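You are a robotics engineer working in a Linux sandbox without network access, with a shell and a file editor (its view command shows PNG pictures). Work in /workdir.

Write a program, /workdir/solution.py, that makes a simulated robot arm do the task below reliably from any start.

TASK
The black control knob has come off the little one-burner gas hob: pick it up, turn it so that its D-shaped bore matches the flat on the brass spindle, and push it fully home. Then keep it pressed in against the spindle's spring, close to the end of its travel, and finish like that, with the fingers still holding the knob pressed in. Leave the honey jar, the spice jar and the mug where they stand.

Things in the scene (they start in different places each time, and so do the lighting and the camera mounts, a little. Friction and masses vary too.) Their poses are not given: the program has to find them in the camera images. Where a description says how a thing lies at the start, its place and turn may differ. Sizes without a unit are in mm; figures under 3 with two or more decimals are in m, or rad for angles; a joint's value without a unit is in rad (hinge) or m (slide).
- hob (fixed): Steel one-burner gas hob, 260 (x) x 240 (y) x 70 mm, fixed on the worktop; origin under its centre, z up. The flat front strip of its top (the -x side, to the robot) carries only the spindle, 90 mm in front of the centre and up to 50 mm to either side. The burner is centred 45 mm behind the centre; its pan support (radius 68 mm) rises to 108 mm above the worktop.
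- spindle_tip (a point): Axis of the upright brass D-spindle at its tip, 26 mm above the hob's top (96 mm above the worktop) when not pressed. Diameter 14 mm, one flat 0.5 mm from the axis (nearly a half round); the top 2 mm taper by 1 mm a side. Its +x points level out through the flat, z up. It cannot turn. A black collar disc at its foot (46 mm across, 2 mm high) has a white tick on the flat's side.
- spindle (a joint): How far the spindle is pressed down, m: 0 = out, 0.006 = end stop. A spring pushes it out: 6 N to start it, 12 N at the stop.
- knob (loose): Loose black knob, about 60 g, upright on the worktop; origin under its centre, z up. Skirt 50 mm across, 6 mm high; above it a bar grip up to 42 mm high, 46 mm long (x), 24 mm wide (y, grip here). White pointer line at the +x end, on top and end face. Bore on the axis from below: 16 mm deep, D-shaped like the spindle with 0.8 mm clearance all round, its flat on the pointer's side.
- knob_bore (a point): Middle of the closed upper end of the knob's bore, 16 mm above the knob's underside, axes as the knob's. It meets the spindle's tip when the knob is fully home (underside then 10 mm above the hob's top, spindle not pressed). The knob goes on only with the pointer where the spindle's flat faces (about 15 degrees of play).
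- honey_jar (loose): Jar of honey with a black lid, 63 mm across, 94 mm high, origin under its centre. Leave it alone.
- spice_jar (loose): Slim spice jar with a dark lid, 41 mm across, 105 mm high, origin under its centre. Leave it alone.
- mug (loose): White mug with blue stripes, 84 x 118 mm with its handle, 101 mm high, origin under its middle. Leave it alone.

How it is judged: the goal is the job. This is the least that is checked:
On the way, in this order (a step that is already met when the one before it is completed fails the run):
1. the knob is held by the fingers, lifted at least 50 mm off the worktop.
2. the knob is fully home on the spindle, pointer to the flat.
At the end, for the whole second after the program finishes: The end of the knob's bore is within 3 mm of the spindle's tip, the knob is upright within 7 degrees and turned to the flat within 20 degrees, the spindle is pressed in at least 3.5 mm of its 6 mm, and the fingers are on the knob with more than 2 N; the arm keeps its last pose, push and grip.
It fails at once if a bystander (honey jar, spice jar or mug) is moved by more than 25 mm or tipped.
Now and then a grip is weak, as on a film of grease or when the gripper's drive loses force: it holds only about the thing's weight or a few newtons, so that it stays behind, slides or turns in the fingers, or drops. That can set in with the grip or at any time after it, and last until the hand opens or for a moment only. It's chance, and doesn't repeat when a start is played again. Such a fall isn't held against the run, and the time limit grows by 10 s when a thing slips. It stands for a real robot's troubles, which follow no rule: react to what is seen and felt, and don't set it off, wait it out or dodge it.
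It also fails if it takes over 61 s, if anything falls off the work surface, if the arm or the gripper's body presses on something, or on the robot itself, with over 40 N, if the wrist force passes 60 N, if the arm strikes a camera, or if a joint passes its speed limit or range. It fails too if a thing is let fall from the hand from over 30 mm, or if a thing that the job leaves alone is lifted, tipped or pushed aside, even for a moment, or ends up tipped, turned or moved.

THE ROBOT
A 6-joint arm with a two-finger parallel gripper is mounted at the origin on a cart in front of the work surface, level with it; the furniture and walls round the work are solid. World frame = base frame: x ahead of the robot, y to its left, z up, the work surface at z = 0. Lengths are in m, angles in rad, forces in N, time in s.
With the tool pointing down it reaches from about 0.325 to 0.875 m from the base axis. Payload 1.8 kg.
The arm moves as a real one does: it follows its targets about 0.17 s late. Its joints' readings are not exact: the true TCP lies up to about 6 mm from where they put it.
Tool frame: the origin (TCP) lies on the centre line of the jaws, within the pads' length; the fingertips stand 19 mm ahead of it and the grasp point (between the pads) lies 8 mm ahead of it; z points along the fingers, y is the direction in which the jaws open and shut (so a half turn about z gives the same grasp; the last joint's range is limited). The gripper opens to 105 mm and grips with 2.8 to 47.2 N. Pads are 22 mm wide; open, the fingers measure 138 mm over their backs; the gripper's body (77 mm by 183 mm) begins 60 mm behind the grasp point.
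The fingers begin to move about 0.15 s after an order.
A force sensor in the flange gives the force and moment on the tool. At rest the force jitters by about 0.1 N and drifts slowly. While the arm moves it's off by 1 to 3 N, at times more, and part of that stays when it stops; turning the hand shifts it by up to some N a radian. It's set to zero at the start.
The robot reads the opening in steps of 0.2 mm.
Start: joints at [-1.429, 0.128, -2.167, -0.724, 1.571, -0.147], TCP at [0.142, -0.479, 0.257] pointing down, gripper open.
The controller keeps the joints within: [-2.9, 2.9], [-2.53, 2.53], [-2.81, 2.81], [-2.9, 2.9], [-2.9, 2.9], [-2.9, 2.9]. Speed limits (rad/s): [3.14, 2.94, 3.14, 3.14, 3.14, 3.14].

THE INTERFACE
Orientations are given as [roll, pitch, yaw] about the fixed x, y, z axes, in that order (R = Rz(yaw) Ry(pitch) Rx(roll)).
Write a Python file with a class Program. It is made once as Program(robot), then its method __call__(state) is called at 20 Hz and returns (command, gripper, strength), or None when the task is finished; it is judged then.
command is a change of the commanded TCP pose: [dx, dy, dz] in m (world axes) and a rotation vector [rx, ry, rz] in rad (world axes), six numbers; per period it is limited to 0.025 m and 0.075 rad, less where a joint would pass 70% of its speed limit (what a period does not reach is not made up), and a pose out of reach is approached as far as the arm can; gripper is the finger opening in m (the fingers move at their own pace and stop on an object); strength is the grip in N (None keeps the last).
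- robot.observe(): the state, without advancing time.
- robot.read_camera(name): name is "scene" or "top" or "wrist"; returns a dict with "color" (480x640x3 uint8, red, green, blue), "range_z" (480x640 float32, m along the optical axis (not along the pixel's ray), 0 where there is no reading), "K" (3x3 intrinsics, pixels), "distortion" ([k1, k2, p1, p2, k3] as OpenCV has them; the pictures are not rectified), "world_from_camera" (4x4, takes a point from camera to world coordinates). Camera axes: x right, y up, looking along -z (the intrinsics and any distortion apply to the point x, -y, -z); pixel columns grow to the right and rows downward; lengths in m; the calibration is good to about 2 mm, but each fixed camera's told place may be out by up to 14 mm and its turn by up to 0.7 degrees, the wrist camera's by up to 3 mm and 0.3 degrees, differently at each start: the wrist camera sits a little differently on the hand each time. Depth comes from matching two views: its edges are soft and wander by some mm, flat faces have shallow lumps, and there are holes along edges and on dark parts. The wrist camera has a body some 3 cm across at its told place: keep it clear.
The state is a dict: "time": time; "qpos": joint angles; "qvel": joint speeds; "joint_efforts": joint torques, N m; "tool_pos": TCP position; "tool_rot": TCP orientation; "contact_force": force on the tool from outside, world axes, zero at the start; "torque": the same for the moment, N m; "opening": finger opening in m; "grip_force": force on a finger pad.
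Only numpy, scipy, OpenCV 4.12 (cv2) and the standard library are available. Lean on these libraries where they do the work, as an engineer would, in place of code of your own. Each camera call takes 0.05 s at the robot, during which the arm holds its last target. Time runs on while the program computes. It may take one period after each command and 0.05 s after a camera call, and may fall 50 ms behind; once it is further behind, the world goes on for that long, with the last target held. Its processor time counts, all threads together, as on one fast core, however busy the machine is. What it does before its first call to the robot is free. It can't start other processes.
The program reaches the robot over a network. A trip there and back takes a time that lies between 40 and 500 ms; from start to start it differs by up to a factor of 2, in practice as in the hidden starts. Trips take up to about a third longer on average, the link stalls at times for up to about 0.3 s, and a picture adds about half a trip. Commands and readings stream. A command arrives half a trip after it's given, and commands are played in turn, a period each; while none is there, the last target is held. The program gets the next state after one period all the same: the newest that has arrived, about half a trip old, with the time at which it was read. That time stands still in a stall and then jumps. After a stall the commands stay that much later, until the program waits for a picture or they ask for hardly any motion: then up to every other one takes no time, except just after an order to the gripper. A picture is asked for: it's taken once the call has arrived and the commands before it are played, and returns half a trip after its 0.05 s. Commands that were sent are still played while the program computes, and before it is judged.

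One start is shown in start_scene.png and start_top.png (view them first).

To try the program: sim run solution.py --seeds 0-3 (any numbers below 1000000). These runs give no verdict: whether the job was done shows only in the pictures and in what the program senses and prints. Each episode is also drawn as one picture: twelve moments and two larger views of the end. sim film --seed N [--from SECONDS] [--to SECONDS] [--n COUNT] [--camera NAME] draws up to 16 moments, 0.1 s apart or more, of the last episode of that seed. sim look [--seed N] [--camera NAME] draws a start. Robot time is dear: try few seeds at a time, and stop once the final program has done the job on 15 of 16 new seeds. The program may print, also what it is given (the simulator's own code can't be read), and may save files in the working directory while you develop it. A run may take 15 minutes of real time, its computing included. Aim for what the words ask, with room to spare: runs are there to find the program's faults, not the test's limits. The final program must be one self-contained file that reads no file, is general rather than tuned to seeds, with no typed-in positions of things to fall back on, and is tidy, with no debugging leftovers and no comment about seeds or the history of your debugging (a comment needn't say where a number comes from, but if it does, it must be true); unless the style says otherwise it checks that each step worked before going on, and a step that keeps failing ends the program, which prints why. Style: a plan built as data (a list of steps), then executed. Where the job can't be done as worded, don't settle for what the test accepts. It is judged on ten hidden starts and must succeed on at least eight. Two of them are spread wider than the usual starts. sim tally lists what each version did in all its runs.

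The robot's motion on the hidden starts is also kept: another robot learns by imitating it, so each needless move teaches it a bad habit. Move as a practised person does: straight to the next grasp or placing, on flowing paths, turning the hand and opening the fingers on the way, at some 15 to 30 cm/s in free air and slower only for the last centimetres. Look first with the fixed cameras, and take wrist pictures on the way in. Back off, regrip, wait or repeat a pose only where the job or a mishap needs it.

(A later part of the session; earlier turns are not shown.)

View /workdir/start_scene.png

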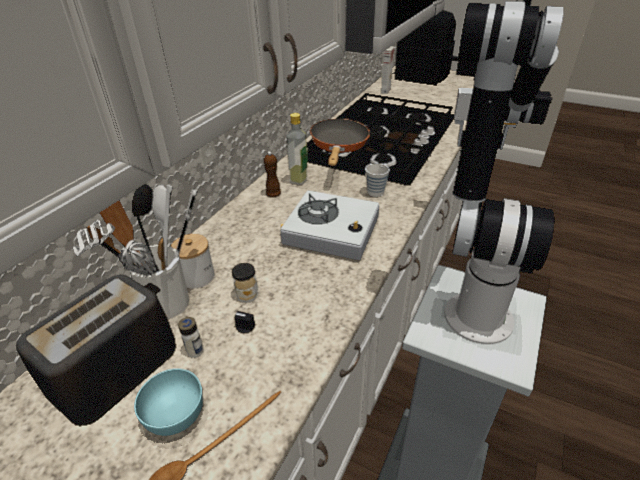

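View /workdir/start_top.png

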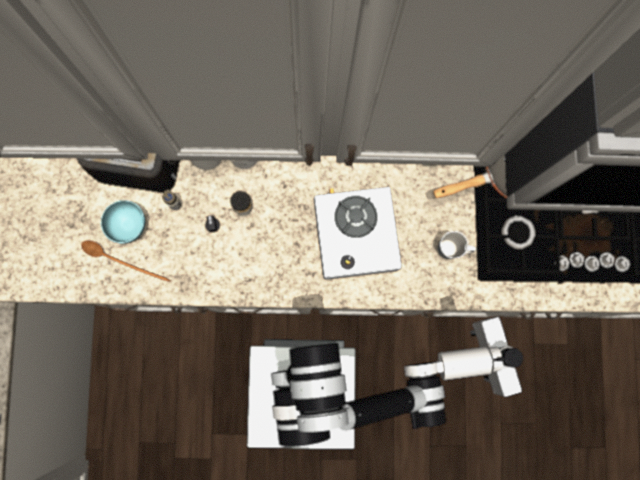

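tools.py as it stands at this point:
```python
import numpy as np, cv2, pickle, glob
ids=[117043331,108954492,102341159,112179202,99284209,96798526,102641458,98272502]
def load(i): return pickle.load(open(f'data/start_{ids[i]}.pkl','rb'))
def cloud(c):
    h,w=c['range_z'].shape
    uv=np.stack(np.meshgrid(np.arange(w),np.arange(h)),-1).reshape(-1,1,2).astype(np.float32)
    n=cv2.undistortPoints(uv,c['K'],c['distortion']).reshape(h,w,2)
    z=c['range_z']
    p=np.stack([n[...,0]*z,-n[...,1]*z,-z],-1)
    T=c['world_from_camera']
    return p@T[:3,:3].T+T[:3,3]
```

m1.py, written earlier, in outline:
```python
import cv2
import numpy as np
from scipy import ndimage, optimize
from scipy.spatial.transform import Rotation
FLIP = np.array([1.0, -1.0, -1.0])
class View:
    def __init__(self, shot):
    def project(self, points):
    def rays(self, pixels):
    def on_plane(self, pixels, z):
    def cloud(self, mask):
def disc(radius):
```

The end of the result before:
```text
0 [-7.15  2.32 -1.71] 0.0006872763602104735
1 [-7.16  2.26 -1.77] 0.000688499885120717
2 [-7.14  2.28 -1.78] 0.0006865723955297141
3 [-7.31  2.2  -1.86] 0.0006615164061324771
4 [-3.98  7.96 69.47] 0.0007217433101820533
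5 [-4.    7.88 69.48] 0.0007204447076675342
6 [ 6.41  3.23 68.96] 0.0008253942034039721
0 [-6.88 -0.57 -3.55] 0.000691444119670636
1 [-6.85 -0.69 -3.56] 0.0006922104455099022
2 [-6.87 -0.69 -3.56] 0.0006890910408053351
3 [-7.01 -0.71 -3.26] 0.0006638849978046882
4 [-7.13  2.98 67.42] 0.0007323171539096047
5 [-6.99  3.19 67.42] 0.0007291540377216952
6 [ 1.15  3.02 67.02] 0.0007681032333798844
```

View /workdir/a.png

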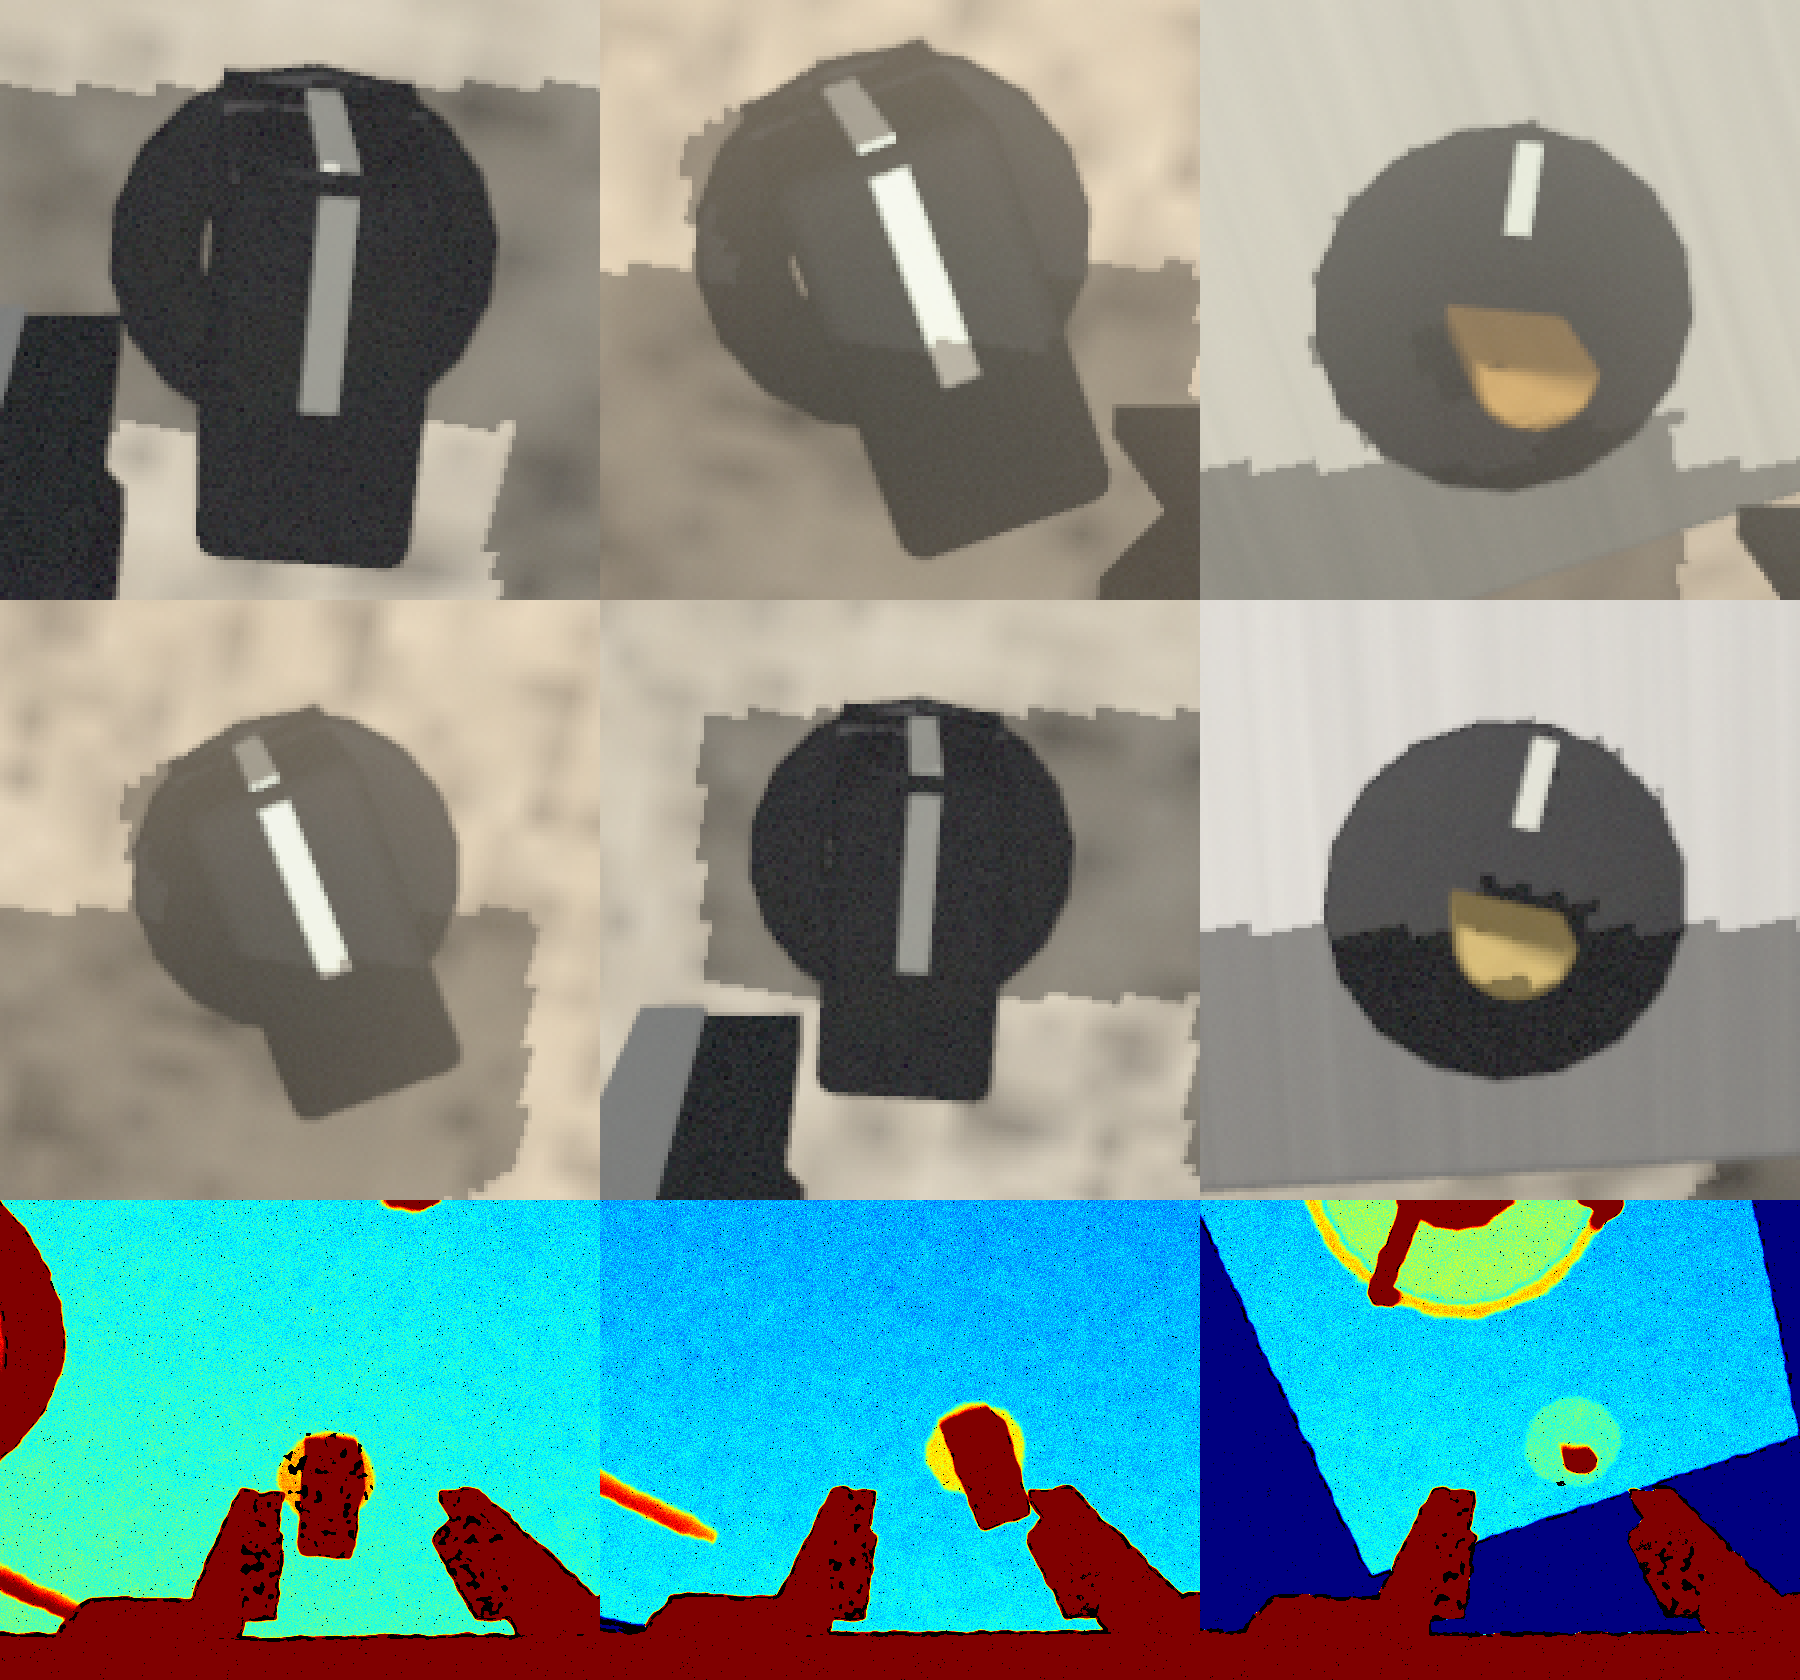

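```bash
cd /workdir; cat > t2.py <<'E'
from tools import *
from m1 import *
L,S=pickle.load(open('data/ex_117043331.pkl','rb'))
L2,S2=pickle.load(open('data/ex_108954492.pkl','rb'))
def plane(v,z0):
    m=np.zeros(v.depth.shape,bool);m[::3,::3]=1
    P=v.cloud(m);P=P[abs(P[:,2]-z0)<.01];A=np.c_[P[:,:2],np.ones(len(P))];k=np.ones(len(P),bool)
    for t in (.005,.003,.002):
        c=np.linalg.lstsq(A[k],P[k,2],rcond=None)[0];k=abs(A@c-P[:,2])<t
    return c
def ortho(v,o,ex,ey):
    a=(np.arange(600)-300)*1e-4
    P=o+(-a[:,None,None])*ex+(-a[None,:,None])*ey
    uv=v.project(P).astype(np.float32)
    im=cv2.remap(v.color,uv[...,0],uv[...,1],cv2.INTER_LINEAR)[...,::-1];im=(255*(im/255)**.55).astype(np.uint8).copy()
    for i in range(0,600,50): cv2.line(im,(i,0),(i,600),(0,120,0));cv2.line(im,(0,i),(600,i),(0,120,0))
    return im
rows=[]
for s,seed in ((S[3],(352,300)),(S2[3],(402,255))):
    v=View(s[0]);c=plane(v,0);g=v.color.mean(2)
    m=(g>g[seed[1],seed[0]]*.6);lab,_=ndimage.label(m);r,cc=np.nonzero(lab==lab[seed[1],seed[0]])
    p=v.on_plane(np.c_[cc,r],.04);z0=np.r_[p.mean(0)[:2],1]@c
    print('depth top',np.median(v.cloud(lab==lab[seed[1],seed[0]])[:,2])-z0)
    p=v.on_plane(np.c_[cc,r],.042+z0);o=p.mean(0);ex=np.linalg.svd(p-o,full_matrices=False)[2][0];ex*=np.sign(ex[0]);ez=np.array([0,0,1.]);ey=np.cross(ez,ex)
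    o=o-ex*.01
    rows.append(np.hstack([ortho(v,o,ex,ey),ortho(v,o-ez*.042,ex,ey),ortho(v,o-ez*.021+ex*.023,ez,-ey)]))
r=[]
for s,seed,cen in ((S[5],(354,168),(346,197)),(S2[6],(398,212),(392,241)),(S[6],(362,252),(355,280))):
    v=View(s[0]);c=plane(v,.07);o=v.on_plane(cen,.07)[0];z0=np.r_[o[:2],1]@c;o=v.on_plane(cen,z0+.002)[0];ex=v.on_plane(seed,z0+.002)[0]-o;ex/=np.linalg.norm(ex)
    r.append(ortho(v,o,ex,np.cross(ez,ex)))
cv2.imwrite('a.png',np.vstack(rows+[np.hstack(r)]))
E
python3 t2.py
```

View /workdir/a.png

```text
depth top 0.042432969239516546
depth top 0.042614239136984186
```

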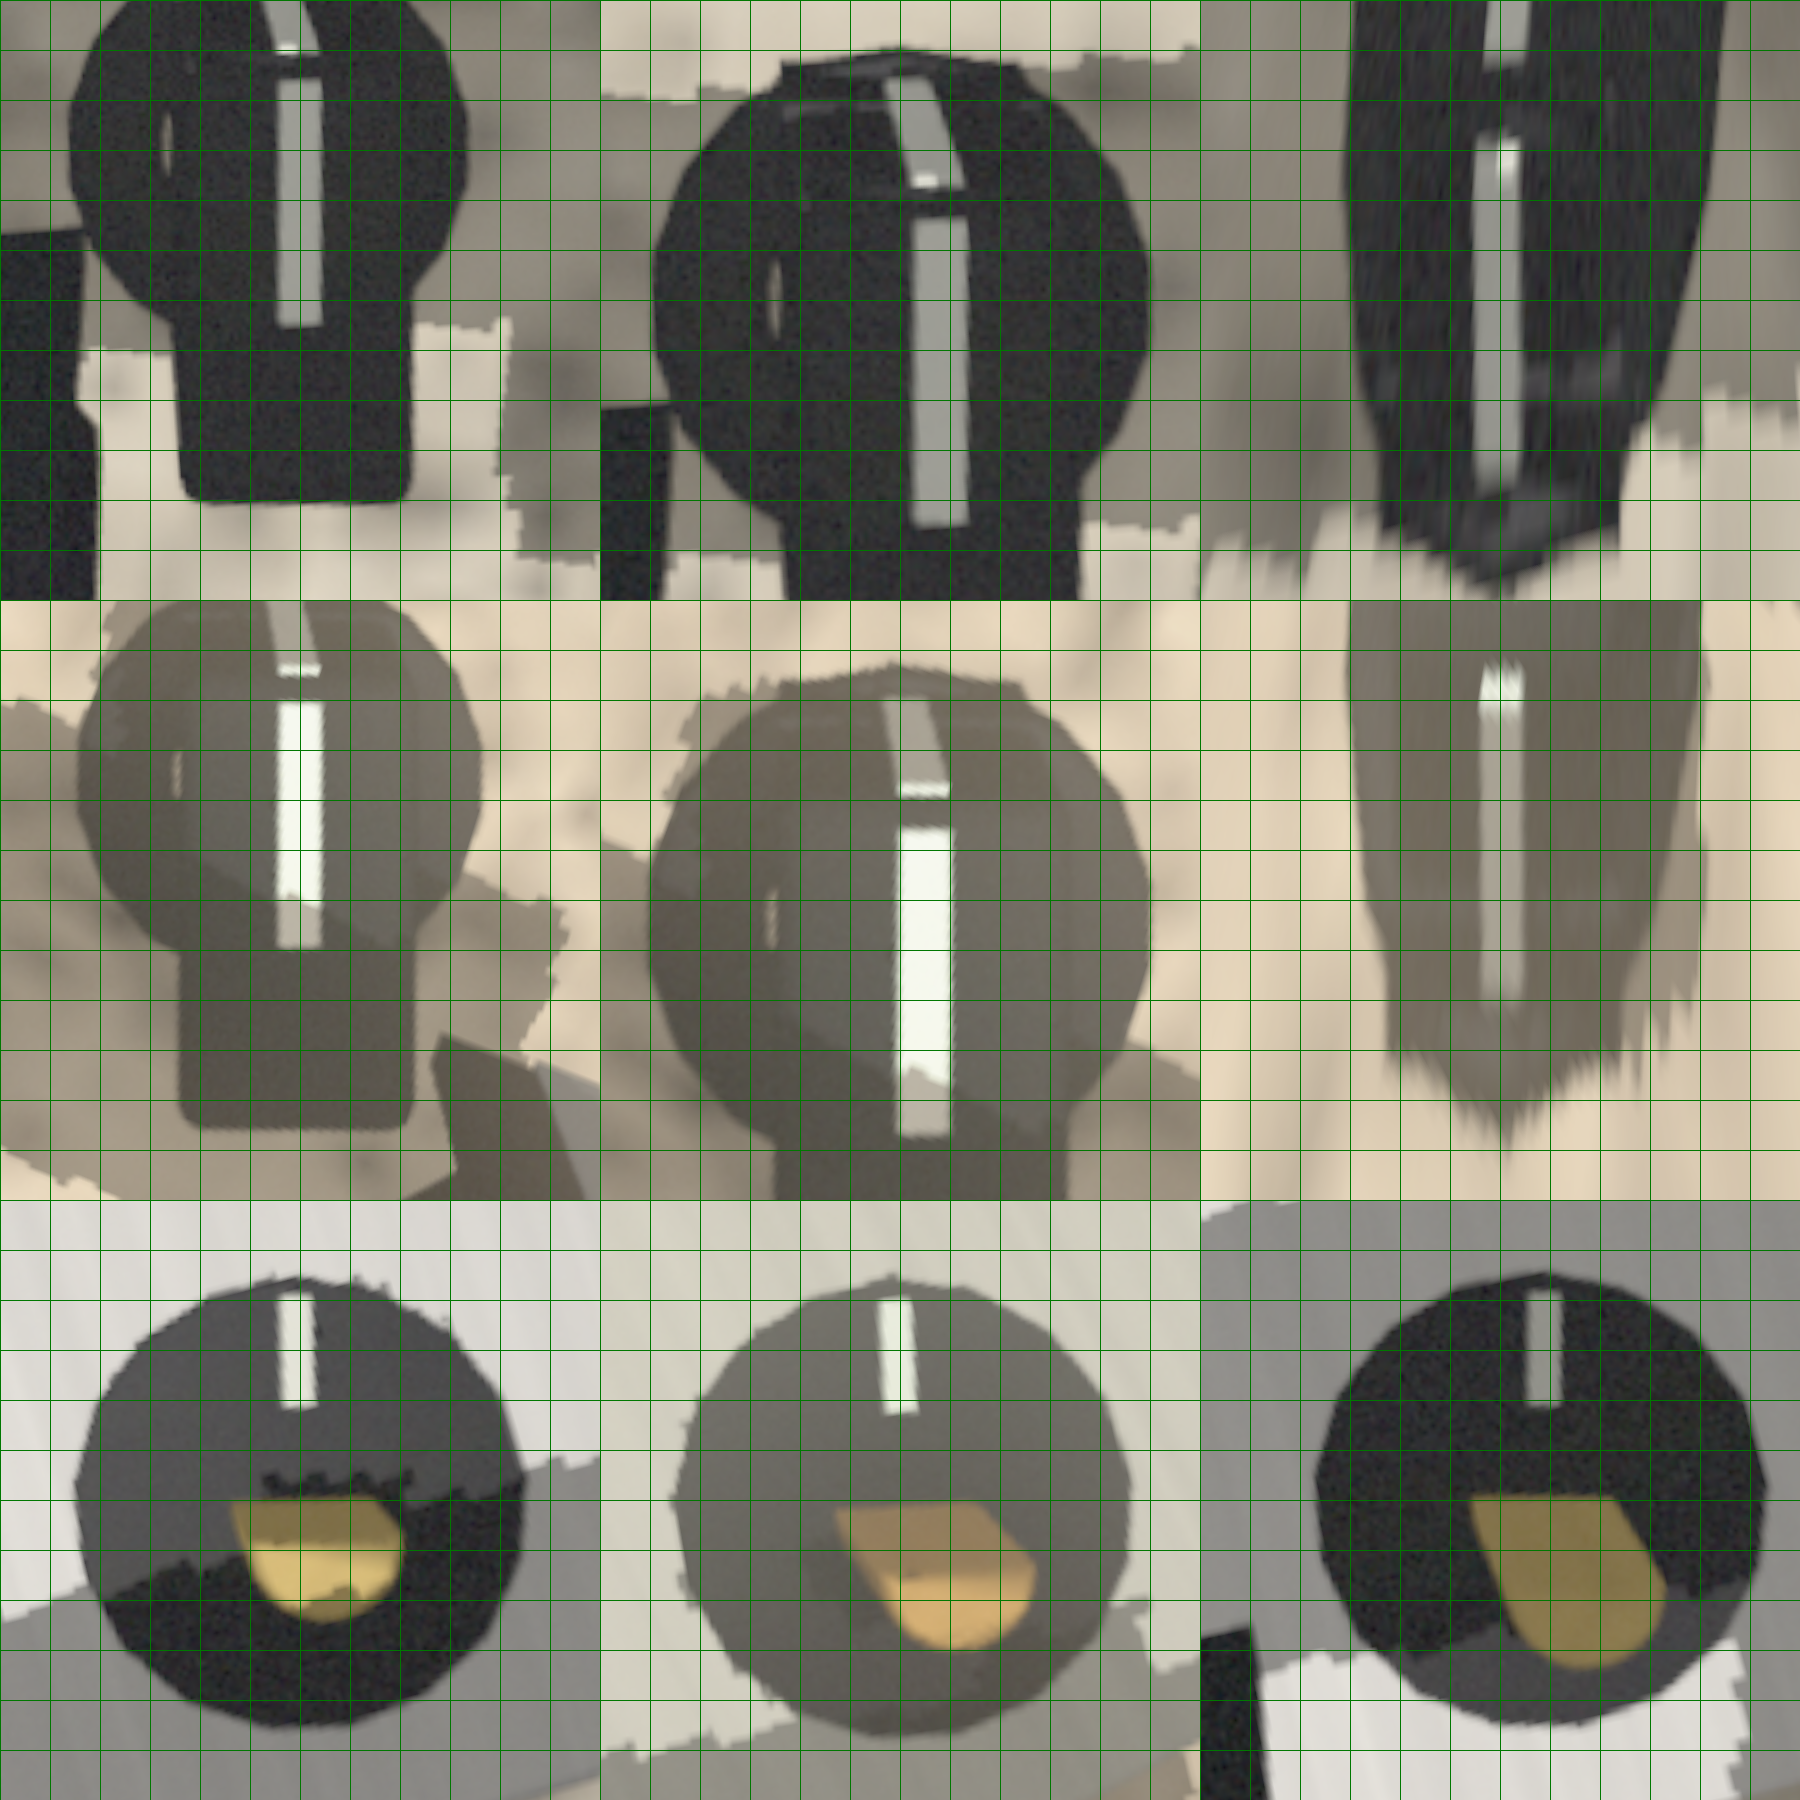

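```bash
cd /workdir; time sim look --seed 100 --camera top; for s in $(seq 101 129); do sim look --seed $s --camera top >/dev/null; done; ls pics | head -50
```

```text
picture: /workdir/pics/look_1.png
film_10_0.png
film_10_1.png
look_1.png
look_10.png
look_11.png
look_12.png
look_13.png
look_14.png
look_15.png
look_16.png
look_17.png
look_18.png
look_19.png
look_2.png
look_20.png
look_21.png
look_22.png
look_23.png
look_24.png
look_25.png
look_26.png
look_27.png
look_28.png
look_29.png
look_3.png
look_30.png
look_4.png
look_5.png
look_6.png
look_7.png
look_8.png
look_9.png

real	0m2.899s
user	0m0.032s
sys	0m0.004s
```

```bash
cd /workdir; python3 -c "
import cv2,numpy as np
I=[cv2.imread(f'pics/look_{i}.png') for i in range(1,31)];print(I[0].shape)
I=[cv2.resize(a[150:310,110:480],None,fx=1.3,fy=1.3,interpolation=cv2.INTER_CUBIC) for a in I+I[:2]]
cv2.imwrite('a.png',np.vstack([np.hstack(I[i:i+4]) for i in range(0,32,4)]))"
```

View /workdir/a.png

```text
(480, 640, 3)
```

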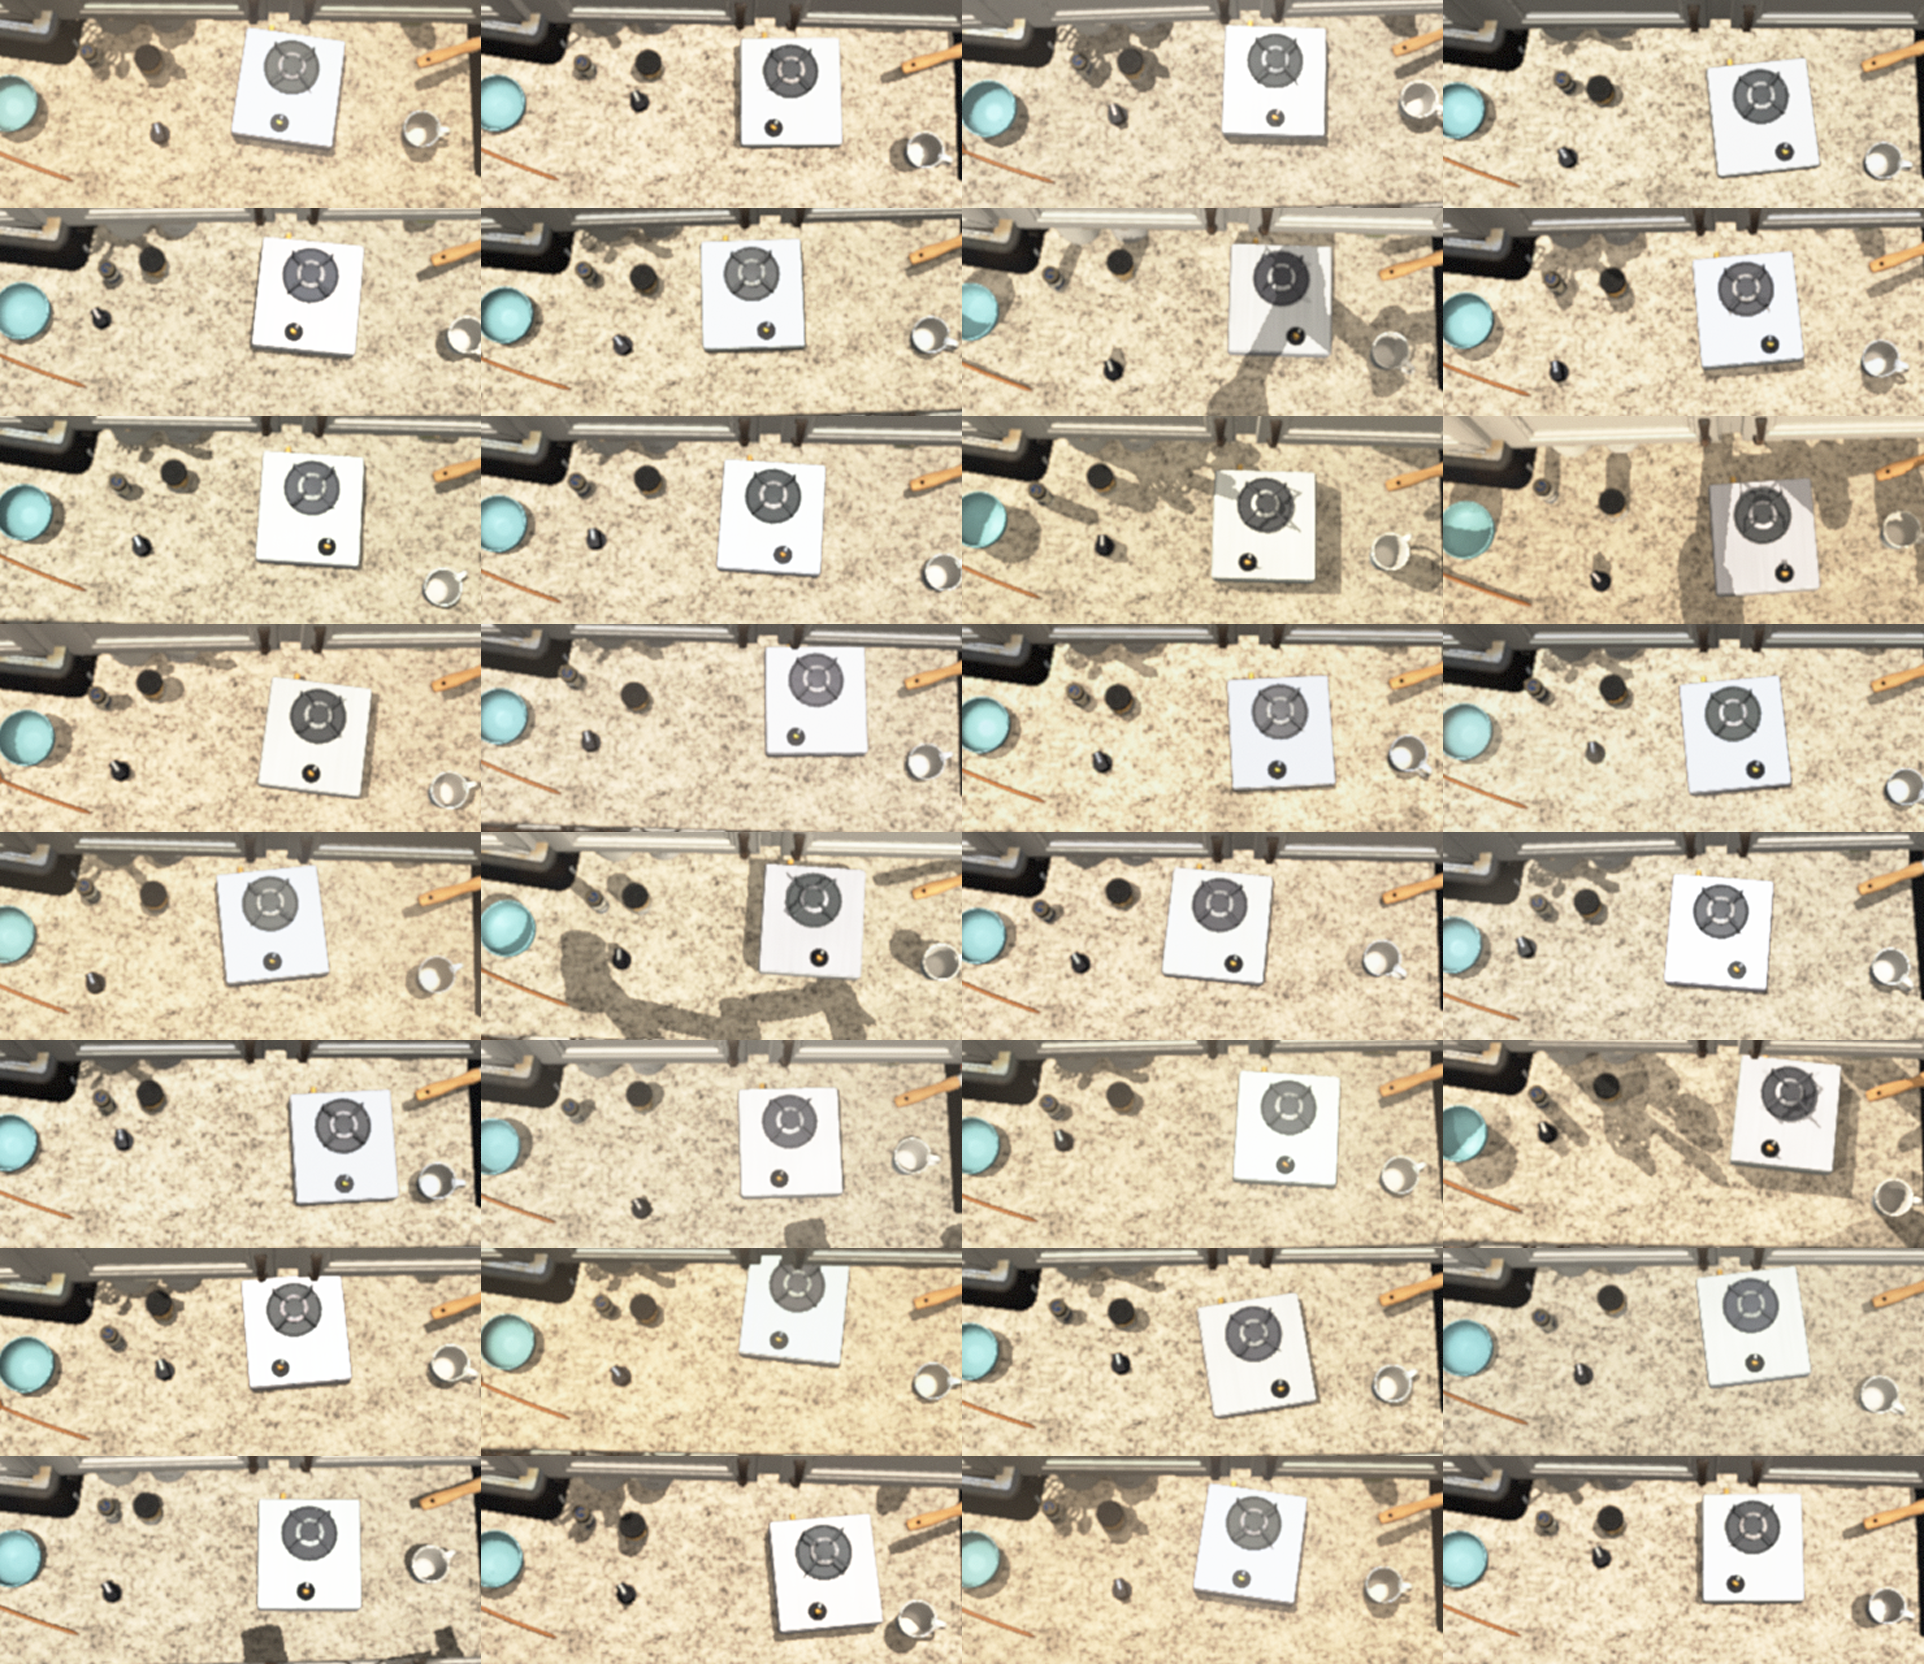

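```bash
cd /workdir; cat > t3.py <<'E'
from tools import *
from m1 import *
ims=[]
for i in range(8):
    d=load(i);s=d['state'];v=View(d['wrist']);R=Rotation.from_euler('xyz',s['tool_rot'])
    P=R.inv().apply(v.cloud(np.ones((480,640),bool))-s['tool_pos'])
    P=P[(P[:,2]<.04)]
    im=np.zeros((450,900,3),np.uint8)
    for k in range(0,900,50): cv2.line(im,(k,0),(k,450),(50,50,50));cv2.line(im,(0,k),(900,k),(50,50,50))
    for Q,col,ox in ((P[(P[:,1]>.045)&(P[:,1]<.075)],(0,255,0),0),(P[(P[:,1]<-.045)&(P[:,1]>-.075)],(0,128,255),0)):
        u=(100+Q[:,0]*5000).astype(int).clip(0,899);w=(300+Q[:,2]*5000).astype(int).clip(0,449);im[w,u]=col
        u=(350+(abs(Q[:,1]))*5000).astype(int).clip(0,899);im[w,u]=col
    F=P[(abs(P[:,1])>.045)&(abs(P[:,1])<.075)&(P[:,2]>-.01)]
    print(i,[ (np.percentile(F[F[:,1]*sg>0][:,2],[90,97,99])*1000).round(1) for sg in (1,-1)], (np.median(F[(F[:,0]>.005)&(F[:,2]<.012),0])*1000).round(1))
    ims.append(im)
cv2.imwrite('a.png',np.vstack([np.hstack(ims[i:i+2]) for i in range(0,8,2)]))
cv2.imwrite('b.png',np.vstack([cv2.resize((255*(load(i)['wrist']['color'][270:480,130:640,::-1]/255)**.5).astype(np.uint8),None,fx=2.5,fy=2.5) for i in range(2)]))
E
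python3 t3.py
```

View /workdir/a.png

```text
0 [array([12.9, 20.6, 27.3]), array([13.7, 25.4, 33.8])] 9.6
1 [array([13.9, 21.1, 30.4]), array([13.8, 22.4, 31.4])] 9.5
2 [array([13.5, 21. , 30.4]), array([14. , 22.5, 30.4])] 8.8
3 [array([12.3, 19.6, 29.1]), array([13.2, 23.9, 30.7])] 11.3
4 [array([15.9, 22.6, 30.3]), array([16. , 24. , 33.2])] 11.6
5 [array([14.5, 22.2, 31.2]), array([15.9, 26. , 34.9])] 13.2
6 [array([12.6, 19.4, 28.8]), array([11.9, 19.4, 31. ])] 10.8
7 [array([13.2, 21.3, 28.6]), array([13.9, 24.8, 33.4])] 10.8
```

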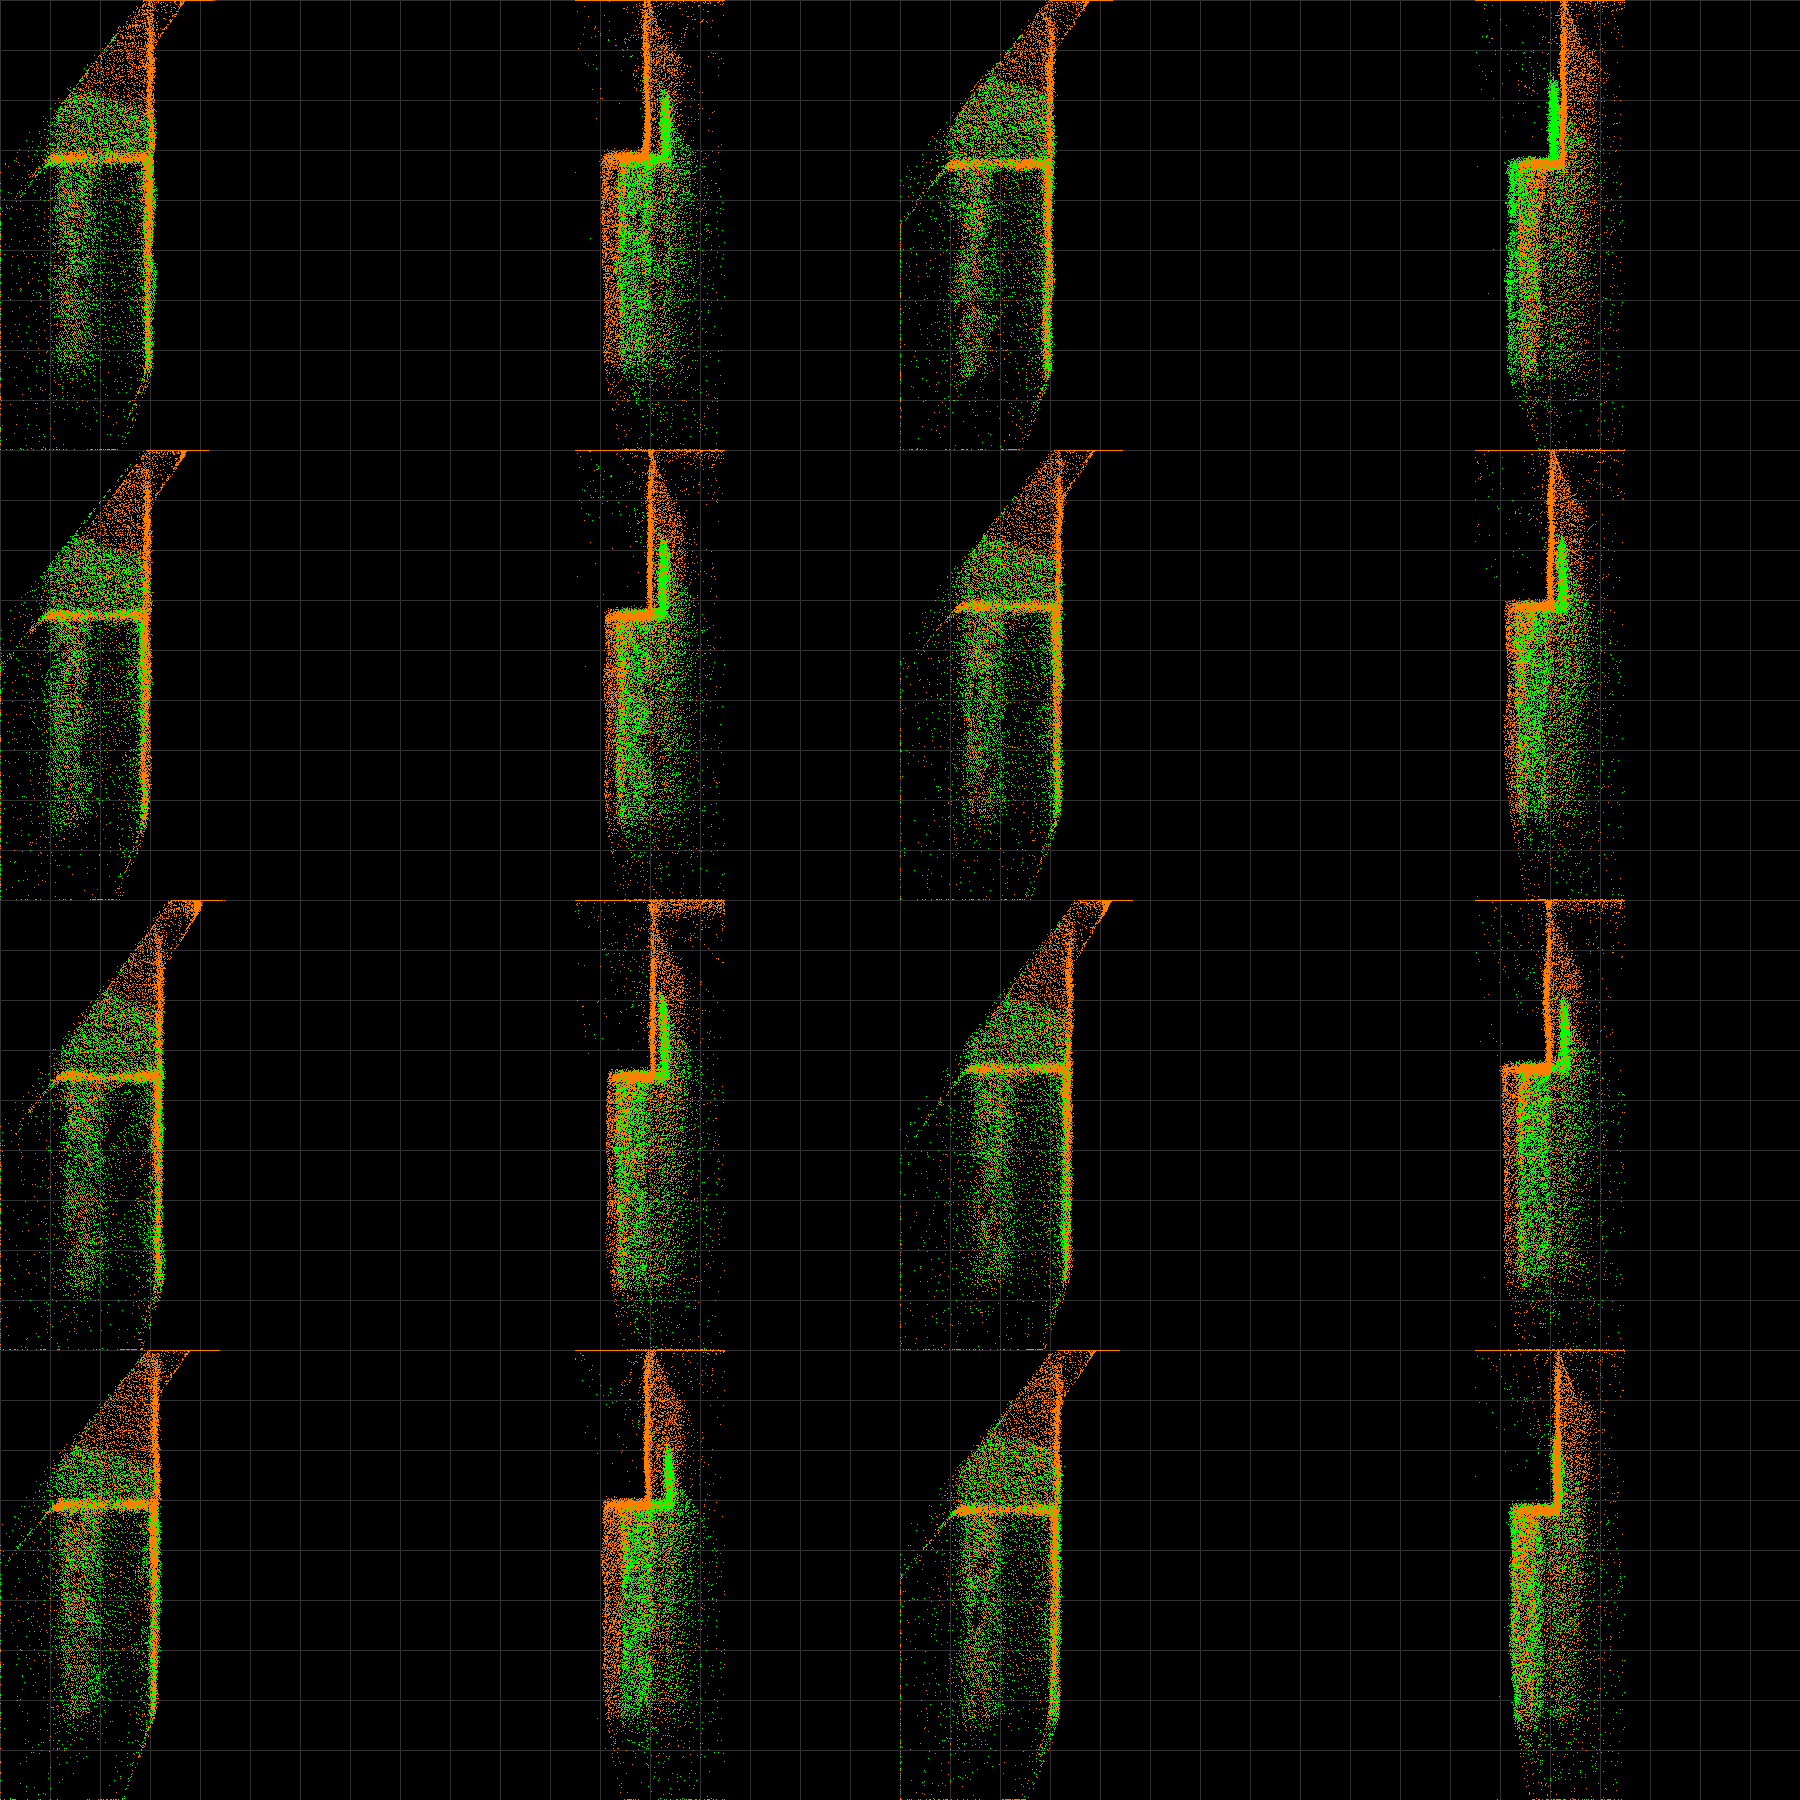

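```bash
cd /workdir; cat >> t3.py <<'E'
for i in range(8):
    d=load(i);s=d['state'];v=View(d['wrist']);R=Rotation.from_euler('xyz',s['tool_rot'])
    P=R.inv().apply(v.cloud(np.ones((480,640),bool))-s['tool_pos']);x,y,z=P.T;g=abs(y)-s['opening']/2
    a=(abs(x)<.006)&(g>.002)&(g<.006)&(abs(z+.0275)<.005); b=(abs(x-.011)<.005)&(g>.006)&(g<.014)&(abs(z+.005)<.012)
    c=(x>-.003)&(x<.006)&(abs(g-.008)<.005)&(z>-.045)&(z<-.033)
    print(a.sum(),b.sum(),(c&(y>0)).sum(),np.round(1000*np.array([np.median(z[a]),np.median(x[b]),np.median(g[c&(y>0)]),np.median(g[c&(y<0)])]),1))
L,S=pickle.load(open('data/ex_108954492.pkl','rb'))
for st,p in L[62:100]+L[-50:]: print(round(st['time'],2),(p*1000).round(1),((st['tool_pos']-p)*1000).round(2),st['contact_force'].round(1))
E
python3 t3.py | tail -n +9
```

```text
800 1360 639 [-28.1   9.9  10.4   6.7]
850 1461 944 [-26.8   9.8   8.1   9.9]
785 1402 685 [-26.6   9.2  10.1   7.4]
1038 1518 710 [-27.8  11.7   9.8   7.5]
705 1439 554 [-24.5  11.8   9.9   7.8]
816 1371 521 [-25.9  13.6  10.2   6.6]
838 1392 506 [-28.4  11.   11.2   6.7]
1040 1463 791 [-27.1  11.3   8.9   8.8]
3.84 [420.  284.7 123.8] [ 38.97 -68.35  12.85] [ 1.6  6.7 -0.2]
3.89 [416.  290.6 122.8] [ 37.21 -62.28  11.98] [ 1.3  6.1 -0.1]
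3.94 [412.6 295.6 122. ] [ 35.   -56.15  11.06] [ 0.8  6.1 -1.9]
3.99 [409.6 299.7 121.3] [ 32.34 -49.97  10.1 ] [ 0.6  6.8 -0.2]
4.04 [407.3 302.9 120.7] [ 29.28 -43.72   9.14] [ 1.5  7.5 -0. ]
4.09 [405.6 305.2 120.3] [ 25.81 -37.41   8.12] [ 1.6  6.9 -0.4]
4.14 [404.5 306.7 120.1] [ 22.   -31.04   7.07] [1.8 7.6 0.5]
4.19 [404.2 307.1 120. ] [ 17.86 -24.58   5.99] [ 1.   6.4 -0.1]
4.24 [404.2 307.1 120. ] [ 13.78 -18.53   4.96] [ 1.5  7.  -0.1]
4.83 [404.2 307.1 120. ] [ 0.33 -0.71  1.09] [1.4 6.9 0.2]
4.88 [404.2 307.1 120. ] [ 0.3  -0.68  1.07] [ 1.4  6.8 -0.2]
4.93 [404.2 307.1 120. ] [ 0.24 -0.66  1.02] [1.3 6.9 0.2]
4.98 [404.2 307.1 120. ] [ 0.2  -0.63  0.99] [1.1 6.3 0.2]
5.03 [404.2 307.1 120. ] [ 0.16 -0.6   0.94] [1.5 6.9 0.1]
5.08 [404.2 307.1 120. ] [ 0.15 -0.58  0.96] [1.3 7.2 0.2]
5.13 [404.2 307.1 120. ] [ 0.12 -0.56  0.93] [1.8 7.  0.2]
5.18 [404.2 307.1 120. ] [ 0.11 -0.54  0.93] [1.4 7.  0.4]
5.23 [404.2 307.1 120. ] [ 0.1  -0.52  0.92] [1.4 7.1 0.4]
5.28 [404.2 307.1 119.1] [ 0.08 -0.51  1.82] [ 1.3  7.1 -0. ]
5.61 [404.2 307.1 116.7] [ 0.04 -0.49  4.23] [1.4 6.8 0.3]
5.66 [404.2 307.1 113. ] [ 0.06 -0.51  7.93] [1.1 7.  0.5]
5.71 [404.2 307.1 108.3] [ 0.05 -0.49 12.57] [1.5 6.9 0.2]
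5.76 [404.2 307.1 103.1] [ 0.05 -0.49 17.83] [1.3 7.1 0.1]
5.81 [404.2 307.1  97.5] [ 2.000e-02 -5.400e-01  2.329e+01] [ 1.1  6.8 -0.1]
5.86 [404.2 307.1  91.9] [ 0.25 -0.4  28.77] [1.5 6.8 0.2]
5.91 [404.2 307.1  86.7] [ 0.55 -0.22 33.29] [1.1 7.3 0.3]
5.96 [404.2 307.1  82. ] [ 0.76 -0.1  36.01] [1.  7.  0.5]
6.01 [404.2 307.1  78.3] [ 0.83 -0.07 36.45] [1.1 7.1 0.8]
6.06 [404.2 307.1  75.9] [ 0.79 -0.24 34.36] [1.7 6.5 0.9]
6.11 [404.2 307.1  75. ] [ 0.58 -0.36 29.87] [1.  7.7 0.3]
6.16 [404.2 307.1  75. ] [ 0.33 -0.52 24.12] [ 1.9  7.2 -0.1]
6.21 [404.2 307.1  75. ] [ 0.09 -0.64 18.4 ] [1.2 7.3 0.6]
6.26 [404.2 307.1  75. ] [-0.16 -0.8  12.95] [1.3 7.6 0.3]
6.31 [404.2 307.1  75. ] [-0.44 -0.94  8.07] [ 1.6  6.9 -0.2]
6.36 [404.2 307.1  75. ] [-0.71 -1.08  4.12] [ 1.3  7.3 -0.5]
6.41 [404.2 307.1  75. ] [-0.88 -1.19  1.44] [1.2 7.1 0.1]
6.46 [404.2 307.1  75. ] [-0.82 -1.16  0.22] [ 1.   7.1 -0.2]
6.51 [404.2 307.1  75. ] [-0.56 -1.    0.13] [1.8 6.9 0.1]
8.78 [413.9  88.6 150. ] [-3.21 79.38  0.72] [ 2.2  6.4 -0.4]
8.83 [414.3  78.4 150. ] [-3.13 78.28  0.76] [2.1 5.9 0.2]
8.88 [414.8  68.5 150. ] [-3.07 76.77  0.77] [ 1.6  5.5 -0.2]
8.93 [415.2  59.2 150. ] [-2.97 74.85  0.8 ] [ 1.   6.3 -1.1]
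8.98 [415.6  50.4 150. ] [-2.87 72.5   0.8 ] [ 1.7  5.8 -0.1]
9.03 [415.9  42.1 150. ] [-2.76 69.75  0.81] [ 2.1  5.5 -0.4]
9.08 [416.3  34.5 150. ] [-2.65 66.58  0.81] [ 2.1  5.3 -0.1]
9.13 [416.6  27.5 150. ] [-2.53 62.98  0.8 ] [1.6 6.  0.4]
9.18 [416.9  21.3 150. ] [-2.36 58.99  0.83] [2.3 6.  0.3]
9.23 [417.1  15.9 150. ] [-2.21 54.57  0.82] [2.4 5.8 0.5]
9.28 [417.3  11.3 150. ] [-2.02 49.73  0.81] [2.5 5.9 0.4]
9.33 [417.5   7.7 150. ] [-1.82 44.48  0.81] [1.9 5.2 0.3]
9.38 [417.6   5.  150. ] [-1.63 38.82  0.8 ] [ 0.9  5.1 -0.1]
9.43 [417.7   3.4 150. ] [-1.39 32.75  0.8 ] [2.1 5.5 0.3]
9.48 [417.7   2.8 150. ] [-1.18 26.24  0.77] [ 2.   5.6 -0.2]
9.53 [417.7   2.8 150. ] [-0.92 19.91  0.78] [ 1.4  5.3 -0.2]
9.58 [417.7   2.8 150. ] [-0.68 14.36  0.81] [1.7 5.8 0.7]
9.63 [417.7   2.8 150. ] [-0.42  9.65  0.93] [ 1.9  5.  -0.1]
9.68 [417.7   2.8 150. ] [-0.24  5.88  1.02] [2.3 4.8 0. ]
10.01 [417.7   2.8 150. ] [ 0.07 -0.31  1.22] [ 1.8  5.2 -0.2]
10.06 [417.7   2.8 150. ] [ 0.09 -0.33  1.24] [ 1.7  5.3 -0.2]
10.11 [417.7   2.8 150. ] [ 0.1  -0.34  1.26] [1.4 5.3 0.3]
10.16 [417.7   2.8 150. ] [ 0.1  -0.37  1.26] [ 1.9  5.  -0.1]
10.21 [417.7   2.8 150. ] [ 0.12 -0.4   1.28] [1.7 5.4 0.1]
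10.26 [417.7   2.8 150. ] [ 0.13 -0.38  1.28] [ 2.1  5.4 -0.1]
10.31 [417.7   2.8 150. ] [ 0.14 -0.31  1.28] [ 1.7  5.3 -0.1]
10.36 [417.7   2.8 150. ] [ 0.15 -0.35  1.28] [ 1.8  5.3 -0.1]
10.41 [417.7   2.8 150. ] [ 0.17 -0.39  1.3 ] [1.9 5.4 0.2]
10.46 [418.5   2.8 149.7] [-0.63 -0.4   1.58] [ 1.8  5.4 -0.1]
10.78 [420.6   2.8 148.9] [-2.79 -0.45  2.42] [ 2.   5.5 -0.2]
10.83 [423.9   2.8 147.7] [-6.09 -0.46  3.64] [ 2.1  4.8 -0.4]
10.88 [428.    2.8 146.1] [-10.21  -0.45   5.19] [2.3 5.  0.2]
10.93 [432.7   2.8 144.4] [-14.87  -0.45   6.95] [ 1.7  4.9 -0.1]
10.98 [437.7   2.8 142.5] [-19.84  -0.45   8.8 ] [ 1.9  5.2 -0. ]
11.03 [442.6   2.8 140.6] [-24.74  -0.46  10.68] [2.  5.4 0.4]
11.08 [447.3   2.8 138.9] [-29.47  -0.46  11.91] [1.5 5.3 1.3]
11.13 [451.4   2.8 137.3] [-33.04  -0.55  12.06] [1.1 5.4 0.2]
11.18 [454.7   2.8 136.1] [-33.4   -1.05  12.03] [1.3 5.3 0.5]
11.23 [456.9   2.8 135.3] [-30.99  -1.84  11.64] [1.5 5.3 0.6]
11.28 [457.7   2.8 135. ] [-26.69  -2.72  10.26] [2.1 5.3 0.5]
11.33 [457.7   2.8 135. ] [-21.69  -3.46   8.18] [1.8 5.8 0.3]
11.38 [457.7   2.8 135. ] [-16.91  -3.55   5.99] [2.3 4.9 0.5]
11.43 [457.7   2.8 135. ] [-12.38  -3.25   4.07] [ 1.4  4.6 -0.5]
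11.48 [457.7   2.8 135. ] [-8.39 -2.77  2.44] [ 2.2  5.  -0.2]
11.53 [457.7   2.8 135. ] [-5.2  -2.24  1.26] [ 2.4  4.4 -0.1]
11.58 [457.7   2.8 135. ] [-2.98 -1.76  0.56] [ 2.4  5.2 -0.1]
11.63 [457.7   2.8 135. ] [-1.65 -1.37  0.33] [ 1.8  5.1 -0. ]
11.68 [457.7   2.8 135. ] [-0.83 -1.08  0.54] [ 1.8  4.5 -0.4]
11.73 [457.7   2.8 135. ] [-0.33 -0.87  0.84] [ 2.   4.9 -0.4]
11.78 [457.7   2.8 135. ] [-0.05 -0.73  1.02] [ 2.   4.9 -0.4]
```

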